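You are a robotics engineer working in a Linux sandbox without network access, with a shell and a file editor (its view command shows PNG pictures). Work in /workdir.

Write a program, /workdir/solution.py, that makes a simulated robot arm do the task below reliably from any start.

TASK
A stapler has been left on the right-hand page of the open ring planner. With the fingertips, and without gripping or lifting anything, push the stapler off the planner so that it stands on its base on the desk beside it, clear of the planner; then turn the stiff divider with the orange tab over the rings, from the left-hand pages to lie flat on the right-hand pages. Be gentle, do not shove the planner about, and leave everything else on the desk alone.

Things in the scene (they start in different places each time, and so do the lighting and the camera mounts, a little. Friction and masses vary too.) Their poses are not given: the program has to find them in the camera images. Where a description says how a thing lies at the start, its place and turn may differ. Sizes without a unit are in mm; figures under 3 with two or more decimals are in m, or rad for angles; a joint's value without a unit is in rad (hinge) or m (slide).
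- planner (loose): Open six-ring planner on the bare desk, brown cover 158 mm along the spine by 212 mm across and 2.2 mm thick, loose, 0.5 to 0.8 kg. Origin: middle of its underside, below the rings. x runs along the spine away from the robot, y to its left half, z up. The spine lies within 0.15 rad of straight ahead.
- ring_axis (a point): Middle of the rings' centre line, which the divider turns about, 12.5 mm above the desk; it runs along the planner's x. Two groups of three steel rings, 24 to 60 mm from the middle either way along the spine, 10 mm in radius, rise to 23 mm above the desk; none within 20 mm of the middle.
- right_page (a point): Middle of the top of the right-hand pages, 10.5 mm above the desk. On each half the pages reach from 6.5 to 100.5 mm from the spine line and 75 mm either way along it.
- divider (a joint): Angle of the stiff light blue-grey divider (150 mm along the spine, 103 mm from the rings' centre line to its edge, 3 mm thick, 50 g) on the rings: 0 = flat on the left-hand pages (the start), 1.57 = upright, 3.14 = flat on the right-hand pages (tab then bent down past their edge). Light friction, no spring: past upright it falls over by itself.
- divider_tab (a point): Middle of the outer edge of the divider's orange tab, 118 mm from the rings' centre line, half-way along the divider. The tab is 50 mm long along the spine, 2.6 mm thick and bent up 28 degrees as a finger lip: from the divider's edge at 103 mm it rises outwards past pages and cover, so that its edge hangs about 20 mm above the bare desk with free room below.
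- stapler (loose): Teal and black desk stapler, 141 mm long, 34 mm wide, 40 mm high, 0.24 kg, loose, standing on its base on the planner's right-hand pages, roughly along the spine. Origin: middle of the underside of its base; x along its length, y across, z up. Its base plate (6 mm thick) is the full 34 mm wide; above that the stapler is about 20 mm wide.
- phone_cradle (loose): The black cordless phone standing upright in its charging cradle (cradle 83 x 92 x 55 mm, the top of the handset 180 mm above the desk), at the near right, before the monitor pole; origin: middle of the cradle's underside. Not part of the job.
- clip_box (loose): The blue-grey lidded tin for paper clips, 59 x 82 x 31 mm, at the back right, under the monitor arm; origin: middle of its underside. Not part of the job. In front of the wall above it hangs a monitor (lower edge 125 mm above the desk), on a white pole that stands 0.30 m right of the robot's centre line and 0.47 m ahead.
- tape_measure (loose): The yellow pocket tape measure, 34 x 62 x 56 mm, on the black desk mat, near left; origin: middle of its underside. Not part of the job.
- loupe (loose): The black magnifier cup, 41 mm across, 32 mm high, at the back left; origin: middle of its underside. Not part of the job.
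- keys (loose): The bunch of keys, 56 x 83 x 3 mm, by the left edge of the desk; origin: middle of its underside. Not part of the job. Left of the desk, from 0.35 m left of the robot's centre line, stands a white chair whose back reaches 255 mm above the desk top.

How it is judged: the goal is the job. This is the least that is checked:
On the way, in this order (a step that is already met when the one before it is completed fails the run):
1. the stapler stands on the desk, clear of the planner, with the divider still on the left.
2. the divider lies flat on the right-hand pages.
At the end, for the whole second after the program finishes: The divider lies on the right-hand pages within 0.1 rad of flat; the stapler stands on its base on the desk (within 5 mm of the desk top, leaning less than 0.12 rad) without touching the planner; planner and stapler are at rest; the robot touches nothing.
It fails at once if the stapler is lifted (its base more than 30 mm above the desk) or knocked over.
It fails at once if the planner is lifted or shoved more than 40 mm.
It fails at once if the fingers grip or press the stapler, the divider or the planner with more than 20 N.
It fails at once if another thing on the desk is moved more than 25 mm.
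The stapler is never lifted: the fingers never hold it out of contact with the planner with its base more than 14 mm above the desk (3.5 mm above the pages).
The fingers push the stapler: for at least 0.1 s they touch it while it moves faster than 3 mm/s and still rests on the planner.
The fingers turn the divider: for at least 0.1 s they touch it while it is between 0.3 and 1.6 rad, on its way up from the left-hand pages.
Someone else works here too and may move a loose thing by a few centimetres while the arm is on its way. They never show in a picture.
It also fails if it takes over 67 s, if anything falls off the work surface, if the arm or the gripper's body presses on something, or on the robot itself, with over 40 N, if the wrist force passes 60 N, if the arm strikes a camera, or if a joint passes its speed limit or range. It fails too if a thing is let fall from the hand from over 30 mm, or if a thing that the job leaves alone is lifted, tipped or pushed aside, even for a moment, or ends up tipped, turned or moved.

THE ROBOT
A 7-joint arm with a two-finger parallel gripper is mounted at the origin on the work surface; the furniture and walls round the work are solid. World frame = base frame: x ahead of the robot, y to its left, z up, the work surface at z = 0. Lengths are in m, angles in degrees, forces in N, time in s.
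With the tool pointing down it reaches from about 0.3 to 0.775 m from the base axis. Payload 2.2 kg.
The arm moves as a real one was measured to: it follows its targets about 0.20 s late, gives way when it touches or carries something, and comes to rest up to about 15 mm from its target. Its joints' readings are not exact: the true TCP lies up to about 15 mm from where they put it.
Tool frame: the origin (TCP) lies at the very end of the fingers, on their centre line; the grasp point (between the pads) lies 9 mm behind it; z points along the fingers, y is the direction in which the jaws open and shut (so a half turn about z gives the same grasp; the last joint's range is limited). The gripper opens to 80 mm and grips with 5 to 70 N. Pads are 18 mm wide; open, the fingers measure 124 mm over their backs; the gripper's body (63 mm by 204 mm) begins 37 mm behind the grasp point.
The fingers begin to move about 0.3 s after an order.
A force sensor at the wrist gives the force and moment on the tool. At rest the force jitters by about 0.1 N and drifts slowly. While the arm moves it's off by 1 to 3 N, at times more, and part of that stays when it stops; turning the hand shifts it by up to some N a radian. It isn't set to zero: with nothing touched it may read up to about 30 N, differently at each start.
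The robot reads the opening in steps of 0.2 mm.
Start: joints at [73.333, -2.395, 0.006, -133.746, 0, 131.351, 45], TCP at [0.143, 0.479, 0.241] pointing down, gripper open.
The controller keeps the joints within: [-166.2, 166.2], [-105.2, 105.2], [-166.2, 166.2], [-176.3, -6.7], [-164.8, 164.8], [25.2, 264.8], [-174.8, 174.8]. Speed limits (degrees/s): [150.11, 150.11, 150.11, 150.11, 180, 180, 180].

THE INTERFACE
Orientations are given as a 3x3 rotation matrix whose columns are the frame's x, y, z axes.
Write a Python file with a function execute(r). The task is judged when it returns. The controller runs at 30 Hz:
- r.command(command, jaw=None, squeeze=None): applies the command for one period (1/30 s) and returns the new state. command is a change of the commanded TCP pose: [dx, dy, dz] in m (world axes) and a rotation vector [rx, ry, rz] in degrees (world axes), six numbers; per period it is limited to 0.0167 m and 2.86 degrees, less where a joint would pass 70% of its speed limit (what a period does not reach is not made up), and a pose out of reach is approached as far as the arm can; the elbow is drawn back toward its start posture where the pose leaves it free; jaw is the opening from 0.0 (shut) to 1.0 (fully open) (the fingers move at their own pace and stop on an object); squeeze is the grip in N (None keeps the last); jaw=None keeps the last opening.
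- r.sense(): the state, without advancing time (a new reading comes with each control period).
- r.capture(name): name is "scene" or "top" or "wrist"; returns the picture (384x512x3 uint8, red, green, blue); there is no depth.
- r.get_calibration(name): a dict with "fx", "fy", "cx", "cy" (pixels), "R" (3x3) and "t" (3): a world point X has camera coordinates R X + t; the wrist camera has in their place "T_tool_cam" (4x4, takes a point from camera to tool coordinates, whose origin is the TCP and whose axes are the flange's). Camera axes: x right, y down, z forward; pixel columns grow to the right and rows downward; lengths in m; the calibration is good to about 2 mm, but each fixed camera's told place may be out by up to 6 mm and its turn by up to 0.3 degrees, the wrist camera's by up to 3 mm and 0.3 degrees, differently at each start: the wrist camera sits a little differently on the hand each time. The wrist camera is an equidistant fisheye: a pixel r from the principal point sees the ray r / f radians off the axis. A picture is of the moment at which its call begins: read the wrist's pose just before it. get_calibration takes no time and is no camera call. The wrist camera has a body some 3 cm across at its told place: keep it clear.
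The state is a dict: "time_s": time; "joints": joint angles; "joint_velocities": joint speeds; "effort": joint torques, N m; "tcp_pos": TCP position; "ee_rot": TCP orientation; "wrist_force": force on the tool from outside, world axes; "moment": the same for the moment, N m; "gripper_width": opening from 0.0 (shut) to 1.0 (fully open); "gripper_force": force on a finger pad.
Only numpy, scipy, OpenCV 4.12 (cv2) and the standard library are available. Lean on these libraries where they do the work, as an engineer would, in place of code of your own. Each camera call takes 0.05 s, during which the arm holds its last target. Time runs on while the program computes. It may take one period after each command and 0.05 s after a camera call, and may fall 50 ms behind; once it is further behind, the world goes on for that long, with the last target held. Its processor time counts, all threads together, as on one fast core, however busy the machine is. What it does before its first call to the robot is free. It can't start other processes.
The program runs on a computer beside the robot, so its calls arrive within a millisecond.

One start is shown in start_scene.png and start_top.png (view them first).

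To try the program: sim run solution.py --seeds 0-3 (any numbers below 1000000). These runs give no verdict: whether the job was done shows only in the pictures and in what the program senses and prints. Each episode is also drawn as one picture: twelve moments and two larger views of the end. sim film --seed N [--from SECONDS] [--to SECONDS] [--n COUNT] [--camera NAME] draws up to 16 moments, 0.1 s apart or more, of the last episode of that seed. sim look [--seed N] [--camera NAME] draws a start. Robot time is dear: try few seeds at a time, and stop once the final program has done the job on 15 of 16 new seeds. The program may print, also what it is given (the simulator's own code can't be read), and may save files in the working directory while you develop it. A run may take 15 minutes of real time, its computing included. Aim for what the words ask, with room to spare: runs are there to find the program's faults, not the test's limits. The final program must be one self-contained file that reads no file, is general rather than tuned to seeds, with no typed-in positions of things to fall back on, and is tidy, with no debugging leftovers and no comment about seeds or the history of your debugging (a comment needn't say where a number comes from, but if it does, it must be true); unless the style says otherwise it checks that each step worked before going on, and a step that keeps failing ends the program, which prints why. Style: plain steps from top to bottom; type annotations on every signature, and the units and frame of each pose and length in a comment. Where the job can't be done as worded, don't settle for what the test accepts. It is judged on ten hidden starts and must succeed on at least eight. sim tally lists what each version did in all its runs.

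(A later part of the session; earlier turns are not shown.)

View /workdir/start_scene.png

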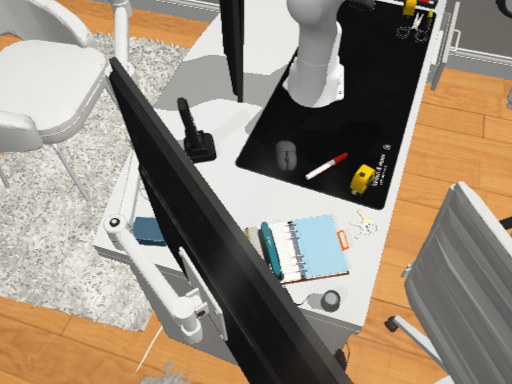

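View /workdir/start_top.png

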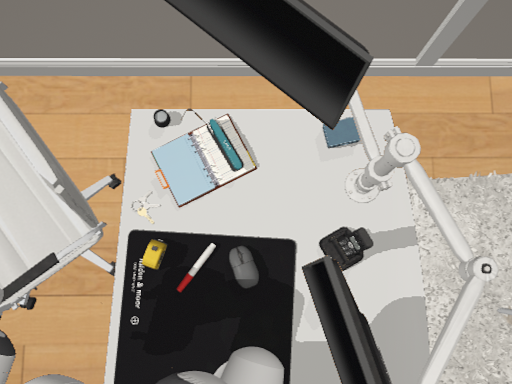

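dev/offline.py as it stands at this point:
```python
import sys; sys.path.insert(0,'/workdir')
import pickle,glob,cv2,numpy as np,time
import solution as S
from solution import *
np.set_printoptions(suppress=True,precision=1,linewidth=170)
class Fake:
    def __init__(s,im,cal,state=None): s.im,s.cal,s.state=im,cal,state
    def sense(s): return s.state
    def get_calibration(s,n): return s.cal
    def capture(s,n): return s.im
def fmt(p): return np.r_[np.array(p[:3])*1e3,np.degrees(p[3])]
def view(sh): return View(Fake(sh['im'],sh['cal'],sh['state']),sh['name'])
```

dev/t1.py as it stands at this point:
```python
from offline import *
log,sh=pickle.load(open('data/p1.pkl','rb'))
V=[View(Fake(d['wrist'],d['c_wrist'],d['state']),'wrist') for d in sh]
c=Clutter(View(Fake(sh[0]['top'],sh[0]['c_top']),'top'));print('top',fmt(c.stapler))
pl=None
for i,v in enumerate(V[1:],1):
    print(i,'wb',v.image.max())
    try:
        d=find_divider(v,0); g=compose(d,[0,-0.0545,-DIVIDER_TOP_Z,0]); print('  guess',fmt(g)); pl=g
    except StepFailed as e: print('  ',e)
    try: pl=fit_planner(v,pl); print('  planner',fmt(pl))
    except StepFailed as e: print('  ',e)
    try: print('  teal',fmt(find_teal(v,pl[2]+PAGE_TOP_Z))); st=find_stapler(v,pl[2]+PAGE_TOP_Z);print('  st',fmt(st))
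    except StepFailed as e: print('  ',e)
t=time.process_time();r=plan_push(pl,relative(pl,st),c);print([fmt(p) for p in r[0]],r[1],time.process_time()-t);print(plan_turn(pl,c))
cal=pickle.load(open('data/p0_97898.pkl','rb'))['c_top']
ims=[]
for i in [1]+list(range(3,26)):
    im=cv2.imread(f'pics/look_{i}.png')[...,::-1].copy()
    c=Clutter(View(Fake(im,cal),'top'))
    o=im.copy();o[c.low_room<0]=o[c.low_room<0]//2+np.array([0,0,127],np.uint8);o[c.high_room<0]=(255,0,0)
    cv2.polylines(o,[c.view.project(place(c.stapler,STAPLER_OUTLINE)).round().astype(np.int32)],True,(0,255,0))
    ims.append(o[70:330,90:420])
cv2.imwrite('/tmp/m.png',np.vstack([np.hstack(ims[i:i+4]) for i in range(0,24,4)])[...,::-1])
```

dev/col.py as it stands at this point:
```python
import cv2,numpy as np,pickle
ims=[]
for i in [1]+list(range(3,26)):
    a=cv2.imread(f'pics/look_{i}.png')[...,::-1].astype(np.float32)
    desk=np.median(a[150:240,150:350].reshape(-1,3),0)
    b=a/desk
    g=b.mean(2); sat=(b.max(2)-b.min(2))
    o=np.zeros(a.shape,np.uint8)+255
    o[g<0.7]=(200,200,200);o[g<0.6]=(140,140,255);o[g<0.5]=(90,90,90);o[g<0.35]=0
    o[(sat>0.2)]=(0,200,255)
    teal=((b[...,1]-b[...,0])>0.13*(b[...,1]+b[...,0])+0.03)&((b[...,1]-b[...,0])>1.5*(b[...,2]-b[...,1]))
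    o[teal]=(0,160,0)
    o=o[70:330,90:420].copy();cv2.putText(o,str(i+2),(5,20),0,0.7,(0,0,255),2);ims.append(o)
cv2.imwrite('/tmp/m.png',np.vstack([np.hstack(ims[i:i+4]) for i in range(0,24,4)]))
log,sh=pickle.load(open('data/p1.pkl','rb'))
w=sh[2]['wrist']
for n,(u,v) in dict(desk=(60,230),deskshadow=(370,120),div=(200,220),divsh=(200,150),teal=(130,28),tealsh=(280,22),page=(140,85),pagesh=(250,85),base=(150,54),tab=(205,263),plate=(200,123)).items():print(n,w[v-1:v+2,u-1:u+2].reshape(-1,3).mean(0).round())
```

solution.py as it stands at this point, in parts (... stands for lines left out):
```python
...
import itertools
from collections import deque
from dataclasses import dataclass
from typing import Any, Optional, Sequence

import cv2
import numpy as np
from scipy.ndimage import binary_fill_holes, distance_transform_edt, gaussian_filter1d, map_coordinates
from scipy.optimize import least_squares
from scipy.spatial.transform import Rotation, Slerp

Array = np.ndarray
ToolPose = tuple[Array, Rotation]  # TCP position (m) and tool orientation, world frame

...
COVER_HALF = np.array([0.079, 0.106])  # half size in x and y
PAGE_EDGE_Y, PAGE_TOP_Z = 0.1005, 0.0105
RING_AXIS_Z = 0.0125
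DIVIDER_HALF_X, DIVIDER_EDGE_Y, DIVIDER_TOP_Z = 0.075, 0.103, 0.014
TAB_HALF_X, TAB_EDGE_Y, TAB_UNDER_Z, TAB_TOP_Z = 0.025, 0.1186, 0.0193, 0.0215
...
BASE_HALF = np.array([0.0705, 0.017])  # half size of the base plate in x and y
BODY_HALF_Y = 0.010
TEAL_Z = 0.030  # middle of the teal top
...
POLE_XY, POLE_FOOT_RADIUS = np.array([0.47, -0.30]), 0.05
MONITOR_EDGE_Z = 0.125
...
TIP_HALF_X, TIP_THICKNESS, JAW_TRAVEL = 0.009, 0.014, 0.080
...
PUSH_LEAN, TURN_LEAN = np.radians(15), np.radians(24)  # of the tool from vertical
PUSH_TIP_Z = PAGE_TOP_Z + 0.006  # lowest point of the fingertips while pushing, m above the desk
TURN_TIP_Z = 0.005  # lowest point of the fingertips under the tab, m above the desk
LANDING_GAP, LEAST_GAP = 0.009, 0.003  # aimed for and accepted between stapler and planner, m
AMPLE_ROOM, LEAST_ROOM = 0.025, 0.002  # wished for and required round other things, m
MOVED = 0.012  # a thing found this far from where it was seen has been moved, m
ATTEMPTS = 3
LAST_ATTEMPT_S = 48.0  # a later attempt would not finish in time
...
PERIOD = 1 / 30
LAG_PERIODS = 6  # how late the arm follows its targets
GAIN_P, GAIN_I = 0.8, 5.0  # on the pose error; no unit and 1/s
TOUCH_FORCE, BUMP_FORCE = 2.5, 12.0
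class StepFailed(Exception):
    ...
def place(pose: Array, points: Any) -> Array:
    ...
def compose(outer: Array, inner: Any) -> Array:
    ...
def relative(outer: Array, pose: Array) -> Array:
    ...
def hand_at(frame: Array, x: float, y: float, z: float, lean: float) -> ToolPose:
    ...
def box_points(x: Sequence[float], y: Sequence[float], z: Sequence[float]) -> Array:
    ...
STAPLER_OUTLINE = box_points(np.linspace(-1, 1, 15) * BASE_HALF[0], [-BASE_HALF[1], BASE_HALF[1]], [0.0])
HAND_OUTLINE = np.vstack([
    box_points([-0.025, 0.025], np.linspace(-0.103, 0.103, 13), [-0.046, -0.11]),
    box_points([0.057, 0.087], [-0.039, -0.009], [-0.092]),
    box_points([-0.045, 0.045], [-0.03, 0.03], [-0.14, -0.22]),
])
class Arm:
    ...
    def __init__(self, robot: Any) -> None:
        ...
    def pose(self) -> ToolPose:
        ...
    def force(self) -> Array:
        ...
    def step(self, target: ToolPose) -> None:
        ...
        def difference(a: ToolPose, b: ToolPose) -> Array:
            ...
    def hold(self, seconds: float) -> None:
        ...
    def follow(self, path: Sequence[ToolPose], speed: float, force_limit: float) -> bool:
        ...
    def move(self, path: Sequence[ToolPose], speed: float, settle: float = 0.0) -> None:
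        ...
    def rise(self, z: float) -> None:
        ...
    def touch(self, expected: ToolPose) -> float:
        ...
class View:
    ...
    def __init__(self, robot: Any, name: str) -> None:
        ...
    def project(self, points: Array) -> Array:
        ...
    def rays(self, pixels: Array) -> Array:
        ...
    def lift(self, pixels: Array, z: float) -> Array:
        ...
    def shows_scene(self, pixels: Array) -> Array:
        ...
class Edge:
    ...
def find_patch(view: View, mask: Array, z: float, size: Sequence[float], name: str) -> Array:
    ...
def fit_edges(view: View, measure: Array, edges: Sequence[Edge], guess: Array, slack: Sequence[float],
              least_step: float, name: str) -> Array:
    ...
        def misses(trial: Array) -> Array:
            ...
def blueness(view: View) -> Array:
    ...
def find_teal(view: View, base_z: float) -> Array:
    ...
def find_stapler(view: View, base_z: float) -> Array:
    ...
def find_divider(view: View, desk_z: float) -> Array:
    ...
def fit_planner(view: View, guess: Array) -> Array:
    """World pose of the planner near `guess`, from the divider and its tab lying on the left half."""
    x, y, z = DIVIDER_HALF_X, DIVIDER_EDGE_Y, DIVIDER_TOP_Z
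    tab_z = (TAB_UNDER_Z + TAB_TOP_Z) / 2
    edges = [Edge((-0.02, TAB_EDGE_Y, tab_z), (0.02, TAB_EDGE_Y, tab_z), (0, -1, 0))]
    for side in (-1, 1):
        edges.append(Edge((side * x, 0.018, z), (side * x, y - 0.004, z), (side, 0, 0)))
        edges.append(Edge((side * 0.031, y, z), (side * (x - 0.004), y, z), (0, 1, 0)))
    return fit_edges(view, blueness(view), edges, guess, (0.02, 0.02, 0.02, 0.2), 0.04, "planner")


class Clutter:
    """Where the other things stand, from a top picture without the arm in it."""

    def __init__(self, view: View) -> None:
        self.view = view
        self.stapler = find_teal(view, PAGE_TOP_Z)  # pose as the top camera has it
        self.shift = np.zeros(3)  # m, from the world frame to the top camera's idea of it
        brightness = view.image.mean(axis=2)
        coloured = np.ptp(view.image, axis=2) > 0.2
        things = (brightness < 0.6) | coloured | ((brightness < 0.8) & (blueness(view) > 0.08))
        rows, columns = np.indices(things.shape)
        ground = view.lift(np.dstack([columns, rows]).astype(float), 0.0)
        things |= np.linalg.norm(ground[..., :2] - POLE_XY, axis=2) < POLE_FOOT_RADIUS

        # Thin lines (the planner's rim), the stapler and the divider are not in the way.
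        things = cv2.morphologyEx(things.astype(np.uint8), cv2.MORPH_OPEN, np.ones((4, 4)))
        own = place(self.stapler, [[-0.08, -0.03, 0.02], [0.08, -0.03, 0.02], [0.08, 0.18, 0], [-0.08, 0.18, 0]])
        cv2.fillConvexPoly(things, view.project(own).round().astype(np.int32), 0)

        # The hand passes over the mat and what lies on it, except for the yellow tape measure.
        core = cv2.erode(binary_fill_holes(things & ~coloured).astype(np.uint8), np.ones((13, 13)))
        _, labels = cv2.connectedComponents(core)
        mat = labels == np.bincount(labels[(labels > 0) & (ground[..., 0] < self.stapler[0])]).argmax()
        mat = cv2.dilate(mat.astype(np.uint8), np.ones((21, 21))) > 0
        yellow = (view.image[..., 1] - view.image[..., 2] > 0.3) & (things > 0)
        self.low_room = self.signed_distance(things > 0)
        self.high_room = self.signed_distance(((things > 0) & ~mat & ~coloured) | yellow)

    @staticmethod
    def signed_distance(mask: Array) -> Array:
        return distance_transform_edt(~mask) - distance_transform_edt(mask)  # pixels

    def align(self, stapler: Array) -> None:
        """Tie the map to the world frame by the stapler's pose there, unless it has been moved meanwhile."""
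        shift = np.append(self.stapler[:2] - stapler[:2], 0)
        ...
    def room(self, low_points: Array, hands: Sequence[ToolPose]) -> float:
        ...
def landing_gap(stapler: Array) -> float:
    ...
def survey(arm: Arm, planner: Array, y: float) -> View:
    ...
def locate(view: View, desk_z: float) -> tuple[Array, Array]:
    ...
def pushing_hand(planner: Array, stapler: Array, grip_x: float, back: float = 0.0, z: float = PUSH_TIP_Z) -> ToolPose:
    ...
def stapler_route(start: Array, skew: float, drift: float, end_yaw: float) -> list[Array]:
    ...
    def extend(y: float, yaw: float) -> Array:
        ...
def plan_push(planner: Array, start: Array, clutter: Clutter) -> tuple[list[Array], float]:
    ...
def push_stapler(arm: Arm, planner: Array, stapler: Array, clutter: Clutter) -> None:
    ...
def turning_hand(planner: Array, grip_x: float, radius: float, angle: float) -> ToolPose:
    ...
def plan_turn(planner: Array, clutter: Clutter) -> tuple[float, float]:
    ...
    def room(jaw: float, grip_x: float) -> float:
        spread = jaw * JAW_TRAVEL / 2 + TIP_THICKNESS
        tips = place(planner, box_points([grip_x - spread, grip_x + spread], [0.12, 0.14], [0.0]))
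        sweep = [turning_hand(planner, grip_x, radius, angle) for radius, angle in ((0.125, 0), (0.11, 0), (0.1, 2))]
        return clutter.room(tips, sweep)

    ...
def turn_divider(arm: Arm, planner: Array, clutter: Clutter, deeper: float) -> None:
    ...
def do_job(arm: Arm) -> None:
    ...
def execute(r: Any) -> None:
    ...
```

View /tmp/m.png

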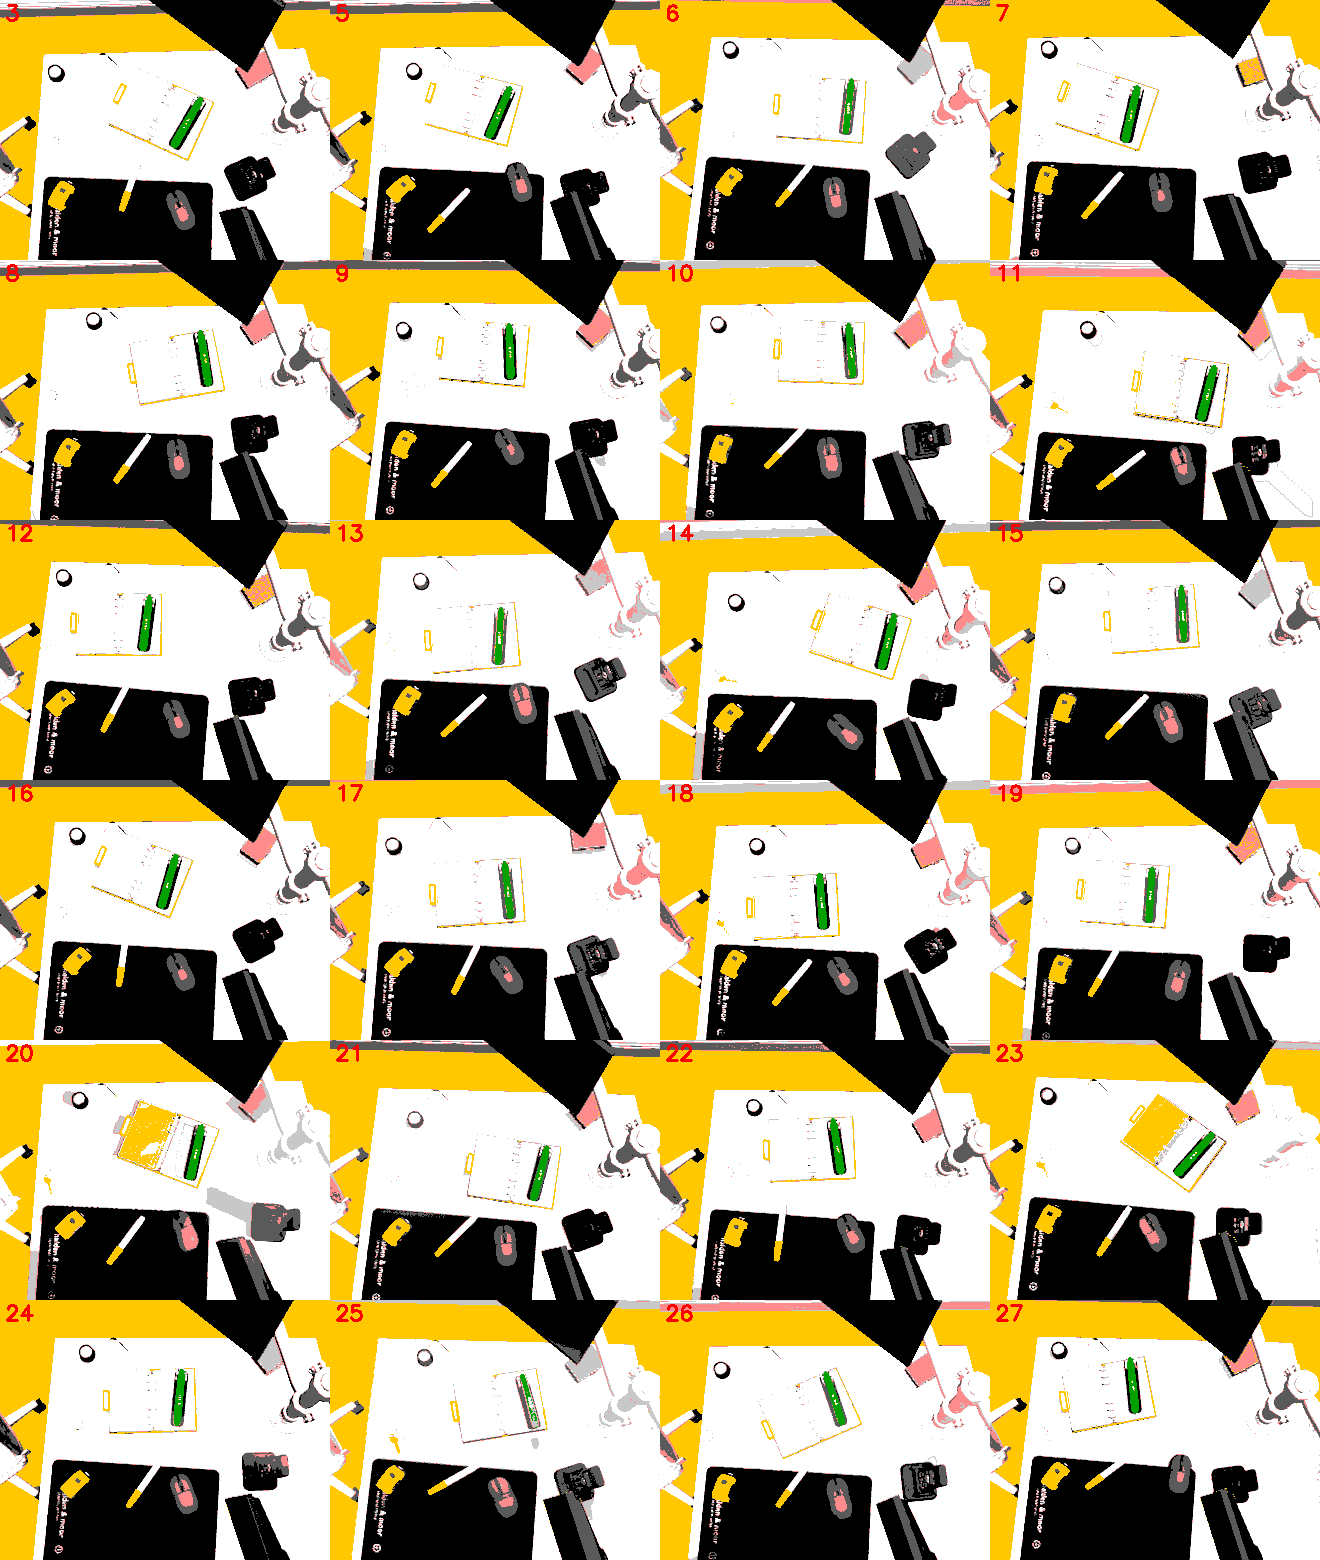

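```bash
cd /workdir; sed -i 's/^t=time.process_time();r=plan_push.*$/c0=c/' dev/t1.py; sed -i "s/^cv2.imwrite('\/tmp\/m.png'/o=sh[0]['top'].copy();o[c0.low_room<0]=(0,0,255);o[c0.high_room<0]=(255,0,0);ims[0]=o[70:330,90:420]\n&/" dev/t1.py; python3 dev/t1.py | tail -2
```

View /tmp/m.png

```text
  teal [ 523.4 -103.8   15.8  -14.8]
  st [ 523.1 -105.    15.8  -13.6]
```

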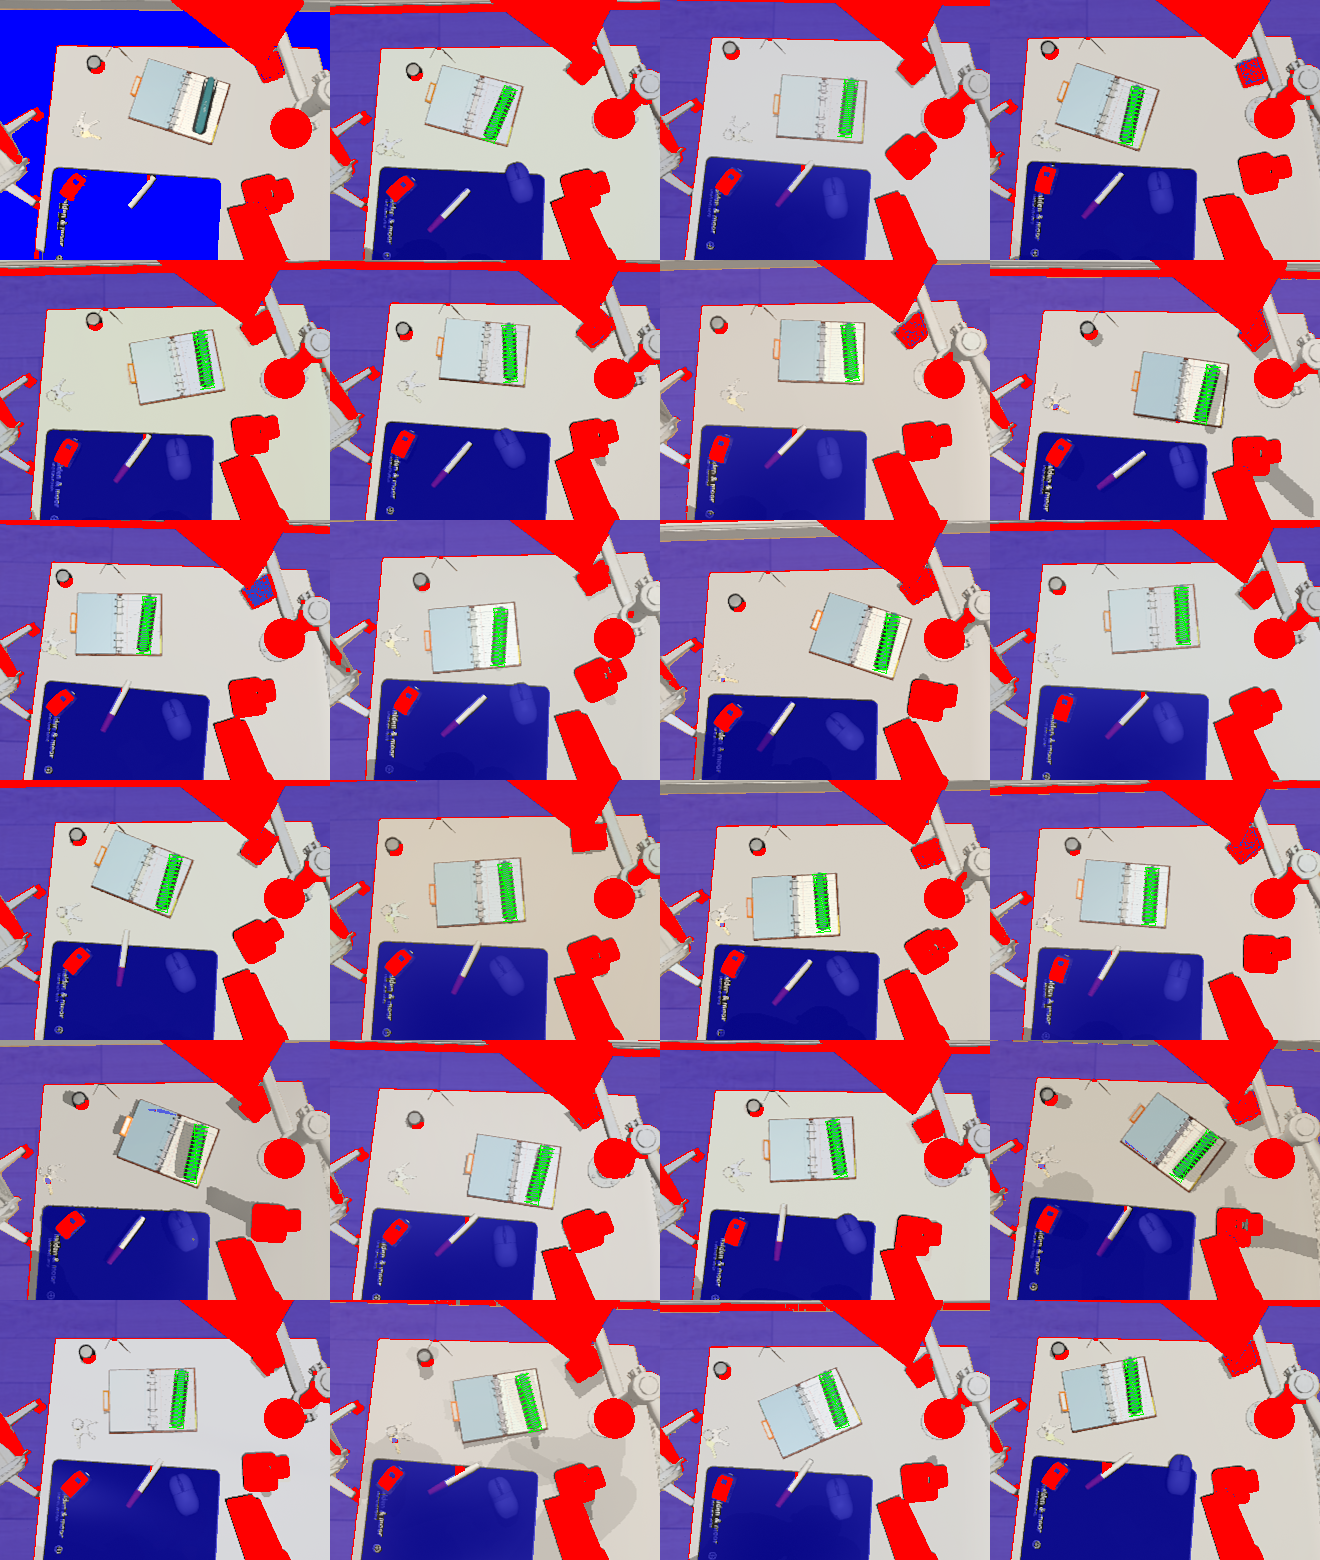

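```bash
cd /workdir; python3 - <<'E'
s=open('solution.py').read()
a=s.index("        brightness = view.image.mean(axis=2)\n"); b=s.index("    @staticmethod\n    def signed_distance")
s=s[:a]+'''        rows, columns = np.indices(view.image.shape[:2])
        ground = view.lift(np.dstack([columns, rows]).astype(float), 0.0)  # m, world frame
        brightness = view.image.mean(axis=2)
        coloured = (np.ptp(view.image, axis=2) > 0.2) | ((brightness < 0.8) & (blueness(view) > 0.08))
        dark = (brightness < 0.6) & ~coloured

        # Thin lines, the stapler and the planner's top are not in the way. The white pole hardly shows.
        own = place(self.stapler, [[-0.09, -0.03, 0], [0.09, -0.03, 0], [0.09, 0.18, 0], [-0.09, 0.18, 0]])
        own = cv2.fillConvexPoly(np.zeros(dark.shape, np.uint8), view.project(own).round().astype(np.int32), 1) > 0
        things = binary_opening((dark | coloured) & ~own, np.ones((4, 4)))
        things |= np.linalg.norm(ground[..., :2] - POLE_XY, axis=2) < POLE_FOOT_RADIUS
        self.low_room = self.signed_distance(things)

        # The hand passes over the mat and small things. It must avoid the other big dark things and the tape measure.
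        labels, _ = label(binary_erosion(binary_fill_holes(dark & things), np.ones((13, 13))))
        mat = np.argwhere(labels == np.bincount(labels[(labels > 0) & (ground[..., 0] < self.stapler[0])]).argmax())
        mat = cv2.fillConvexPoly(np.zeros(dark.shape, np.uint8), cv2.convexHull(mat[:, ::-1].astype(np.int32)), 1)
        labels, _ = label(binary_opening(dark & things & ~binary_dilation(mat, np.ones((19, 19))), np.ones((5, 5))))
        big = (labels > 0) & (np.bincount(labels.ravel())[labels] > 500)
        yellow = things & (view.image[..., 1] - view.image[..., 2] > 0.35)
        self.high_room = self.signed_distance(big | binary_opening(yellow & (mat > 0), np.ones((3, 3))))

'''+s[b:]
s=s.replace("from scipy.ndimage import binary_fill_holes, distance_transform_edt, gaussian_filter1d, map_coordinates","from scipy.ndimage import (binary_dilation, binary_erosion, binary_fill_holes, binary_opening,\n                           distance_transform_edt, gaussian_filter1d, label, map_coordinates)")
s=s.replace("box_points([grip_x - spread, grip_x + spread], [0.12, 0.14], [0.0])","box_points(grip_x + np.linspace(-spread, spread, 5), [0.125, 0.14], [0.0])")
open('solution.py','w').write(s)
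E
cat > dev/t2.py <<'E'
from offline import *
import sys
S.LEAST_ROOM=-1
cal=pickle.load(open('data/p0_97898.pkl','rb'))['c_top']
View.shows_scene=lambda s,p:np.ones(len(p),bool)
ims=[]
for i in [1]+list(range(3,26)):
    im=cv2.imread(f'pics/look_{i}.png')[...,::-1].copy()
    v=View(Fake(im,cal),'top');t=time.process_time();c=Clutter(v);t=time.process_time()-t
    o=im.copy();o[c.low_room<0]=o[c.low_room<0]//2+np.array([0,0,127],np.uint8);o[c.high_room<0]=(255,0,0)
    try:
        pl=compose(find_divider(v,0),[0,-0.0545,-DIVIDER_TOP_Z,0]);pl[2]=0
        st=relative(pl,c.stapler);t2=time.process_time();route,g=plan_push(pl,st,c);t2=time.process_time()-t2
        hands=[pushing_hand(pl,p,g) for p in route]
        sw=np.vstack([place(compose(pl,p),STAPLER_OUTLINE) for p in route[1:]])
        jaw,gx=plan_turn(pl,c)
        print(i+2,fmt(pl),fmt(st),fmt(route[1])[3].round(),fmt(route[-1]),g,'room %.0f'%(1e3*c.room(sw,hands)),jaw,round(gx,3),'%.2f %.2f'%(t,t2))
        for p in v.project(place(compose(pl,route[-1]),STAPLER_OUTLINE)): cv2.circle(o,tuple(p.round().astype(int)),1,(0,160,0))
        for h in (hands[-1],turning_hand(pl,gx,0.125,0)):
          for p in v.project(np.minimum(h[1].apply(HAND_OUTLINE)+h[0],[9,9,.125])): cv2.circle(o,tuple(p.round().astype(int)),1,(255,0,255))
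    except StepFailed as e: print(i+2,e)
    cv2.putText(o,str(i+2),(95,90),0,0.7,(255,255,0),2)
    ims.append(o[70:330,90:420])
cv2.imwrite('/tmp/m.png',np.vstack([np.hstack(ims[i:i+4]) for i in range(0,24,4)])[...,::-1])
E
python3 dev/t2.py
```

View /tmp/m.png

```text
3 [490.2  -6.7   0.  -25.3] [ -7.4 -67.7  10.5  -5.8] 18.0 [   7.6 -145.6    0.     0. ] 0.0 room 30 0.0 0.0 0.15 0.01
5 the divider is not to be seen
6 the divider is not to be seen
7 [501.2 104.7   0.  -18.8] [ -3.8 -65.1  10.5   5.4] 18.0 [  14.4 -145.6    0.     0. ] 0.0 room 45 0.0 0.0 0.12 0.01
8 [ 642.2 -275.5    0.    78.2] [139.8 159.9  10.5 -71.5] 26.0 [ -42.3 -157.6    0.    10. ] -0.012 room -52 1.0 -0.047 0.12 0.01
9 [535.3  11.5   0.   -6.1] [  2.  -59.5  10.5   6.8] -18.0 [ -13.5 -145.6    0.     0. ] -0.012 room 34 0.0 0.0 0.12 0.01
10 [536.5  -5.7   0.   -2.7] [ -1.5 -67.9  10.5   6.2] -18.0 [ -37.6 -145.6    0.     0. ] -0.012 room 12 0.0 0.0 0.11 0.01
11 [442.8 -75.7   0.   -9.7] [ -3.  -60.6  10.5  -5.8] 18.0 [  16.  -148.8    0.    10. ] 0.01 room 9 0.0 0.0 0.12 0.01
12 [506.4  99.4   0.   -1.8] [ -1.6 -66.4  10.5  -5.1] -18.0 [ -19.4 -145.6    0.     0. ] 0.0 room 72 0.3 0.019 0.11 0.01
13 [473.3  39.9   0.    4.2] [ -5.8 -61.5  10.5  -7.7] -18.0 [ -25.4 -145.6    0.     0. ] 0.0 room 28 0.3 0.019 0.12 0.01
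14 [476.  -97.4   0.  -19.4] [  1.9 -65.9  10.5   3.8] -26.0 [ -47.6 -144.     0.   -10. ] 0.0 room -6 0.3 -0.019 0.11 0.01
15 the divider is not to be seen
16 [532.1  42.7   0.  -22.9] [  0.9 -68.5  10.5   6.5] 18.0 [  18.7 -145.6    0.     0. ] 0.0 room 41 0.3 -0.019 0.12 0.01
17 [485.8  27.2   0.    3.3] [ -4.9 -68.9  10.5   0.9] 18.0 [  11.5 -145.6    0.     0. ] 0.0 room 58 0.0 0.0 0.11 0.01
18 [451.7  59.7   0.    2.1] [  5.1 -62.9  10.5   0.9] 18.0 [  22.4 -145.6    0.     0. ] 0.0 room 51 1.0 0.047 0.11 0.01
19 [482.8  60.1   0.   -5.4] [ -2.4 -61.2  10.5   1.5] 18.0 [  15.4 -145.6    0.     0. ] 0.0 room 57 0.0 0.0 0.12 0.01
20 [507.4 -20.7   0.  -21.9] [ -2.3 -70.   10.5   8.7] -18.0 [ -16.4 -145.6    0.     0. ] 0.0 room 29 0.0 0.0 0.11 0.01
21 [437.7 -58.8   0.   -9.7] [  0.3 -60.4  10.5  -7.4] 18.0 [  15.6 -145.6    0.     0. ] 0.01 room 6 0.0 0.0 0.11 0.01
22 [493.6  18.7   0.    1.2] [ -1.6 -58.7  10.5   6.5] 18.0 [  18.2 -145.6    0.     0. ] -0.012 room 25 0.0 0.0 0.12 0.01
23 [510.4 -57.2   0.  -37.6] [  1.5 -60.9  10.5  -4.3] -18.0 [ -20.  -147.1    0.   -10. ] -0.012 room 22 0.0 0.0 0.12 0.01
24 the divider is not to be seen
25 [502.9 -24.5   0.    8.1] [ -6.1 -69.1  10.5   4.5] -18.0 [ -44.3 -144.     0.   -10. ] -0.012 room 22 0.0 0.0 0.12 0.01
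26 [485.4  24.2   0.   23. ] [  3.1 -64.   10.5  -5.7] -18.0 [ -15.3 -145.6    0.     0. ] 0.0 room 43 0.0 0.0 0.11 0.01
27 [532.1 100.3   0.   10.5] [  3.5 -60.9  10.5  -4.5] -18.0 [ -15.3 -145.6    0.     0. ] 0.0 room 51 0.65 0.033 0.11 0.01
```

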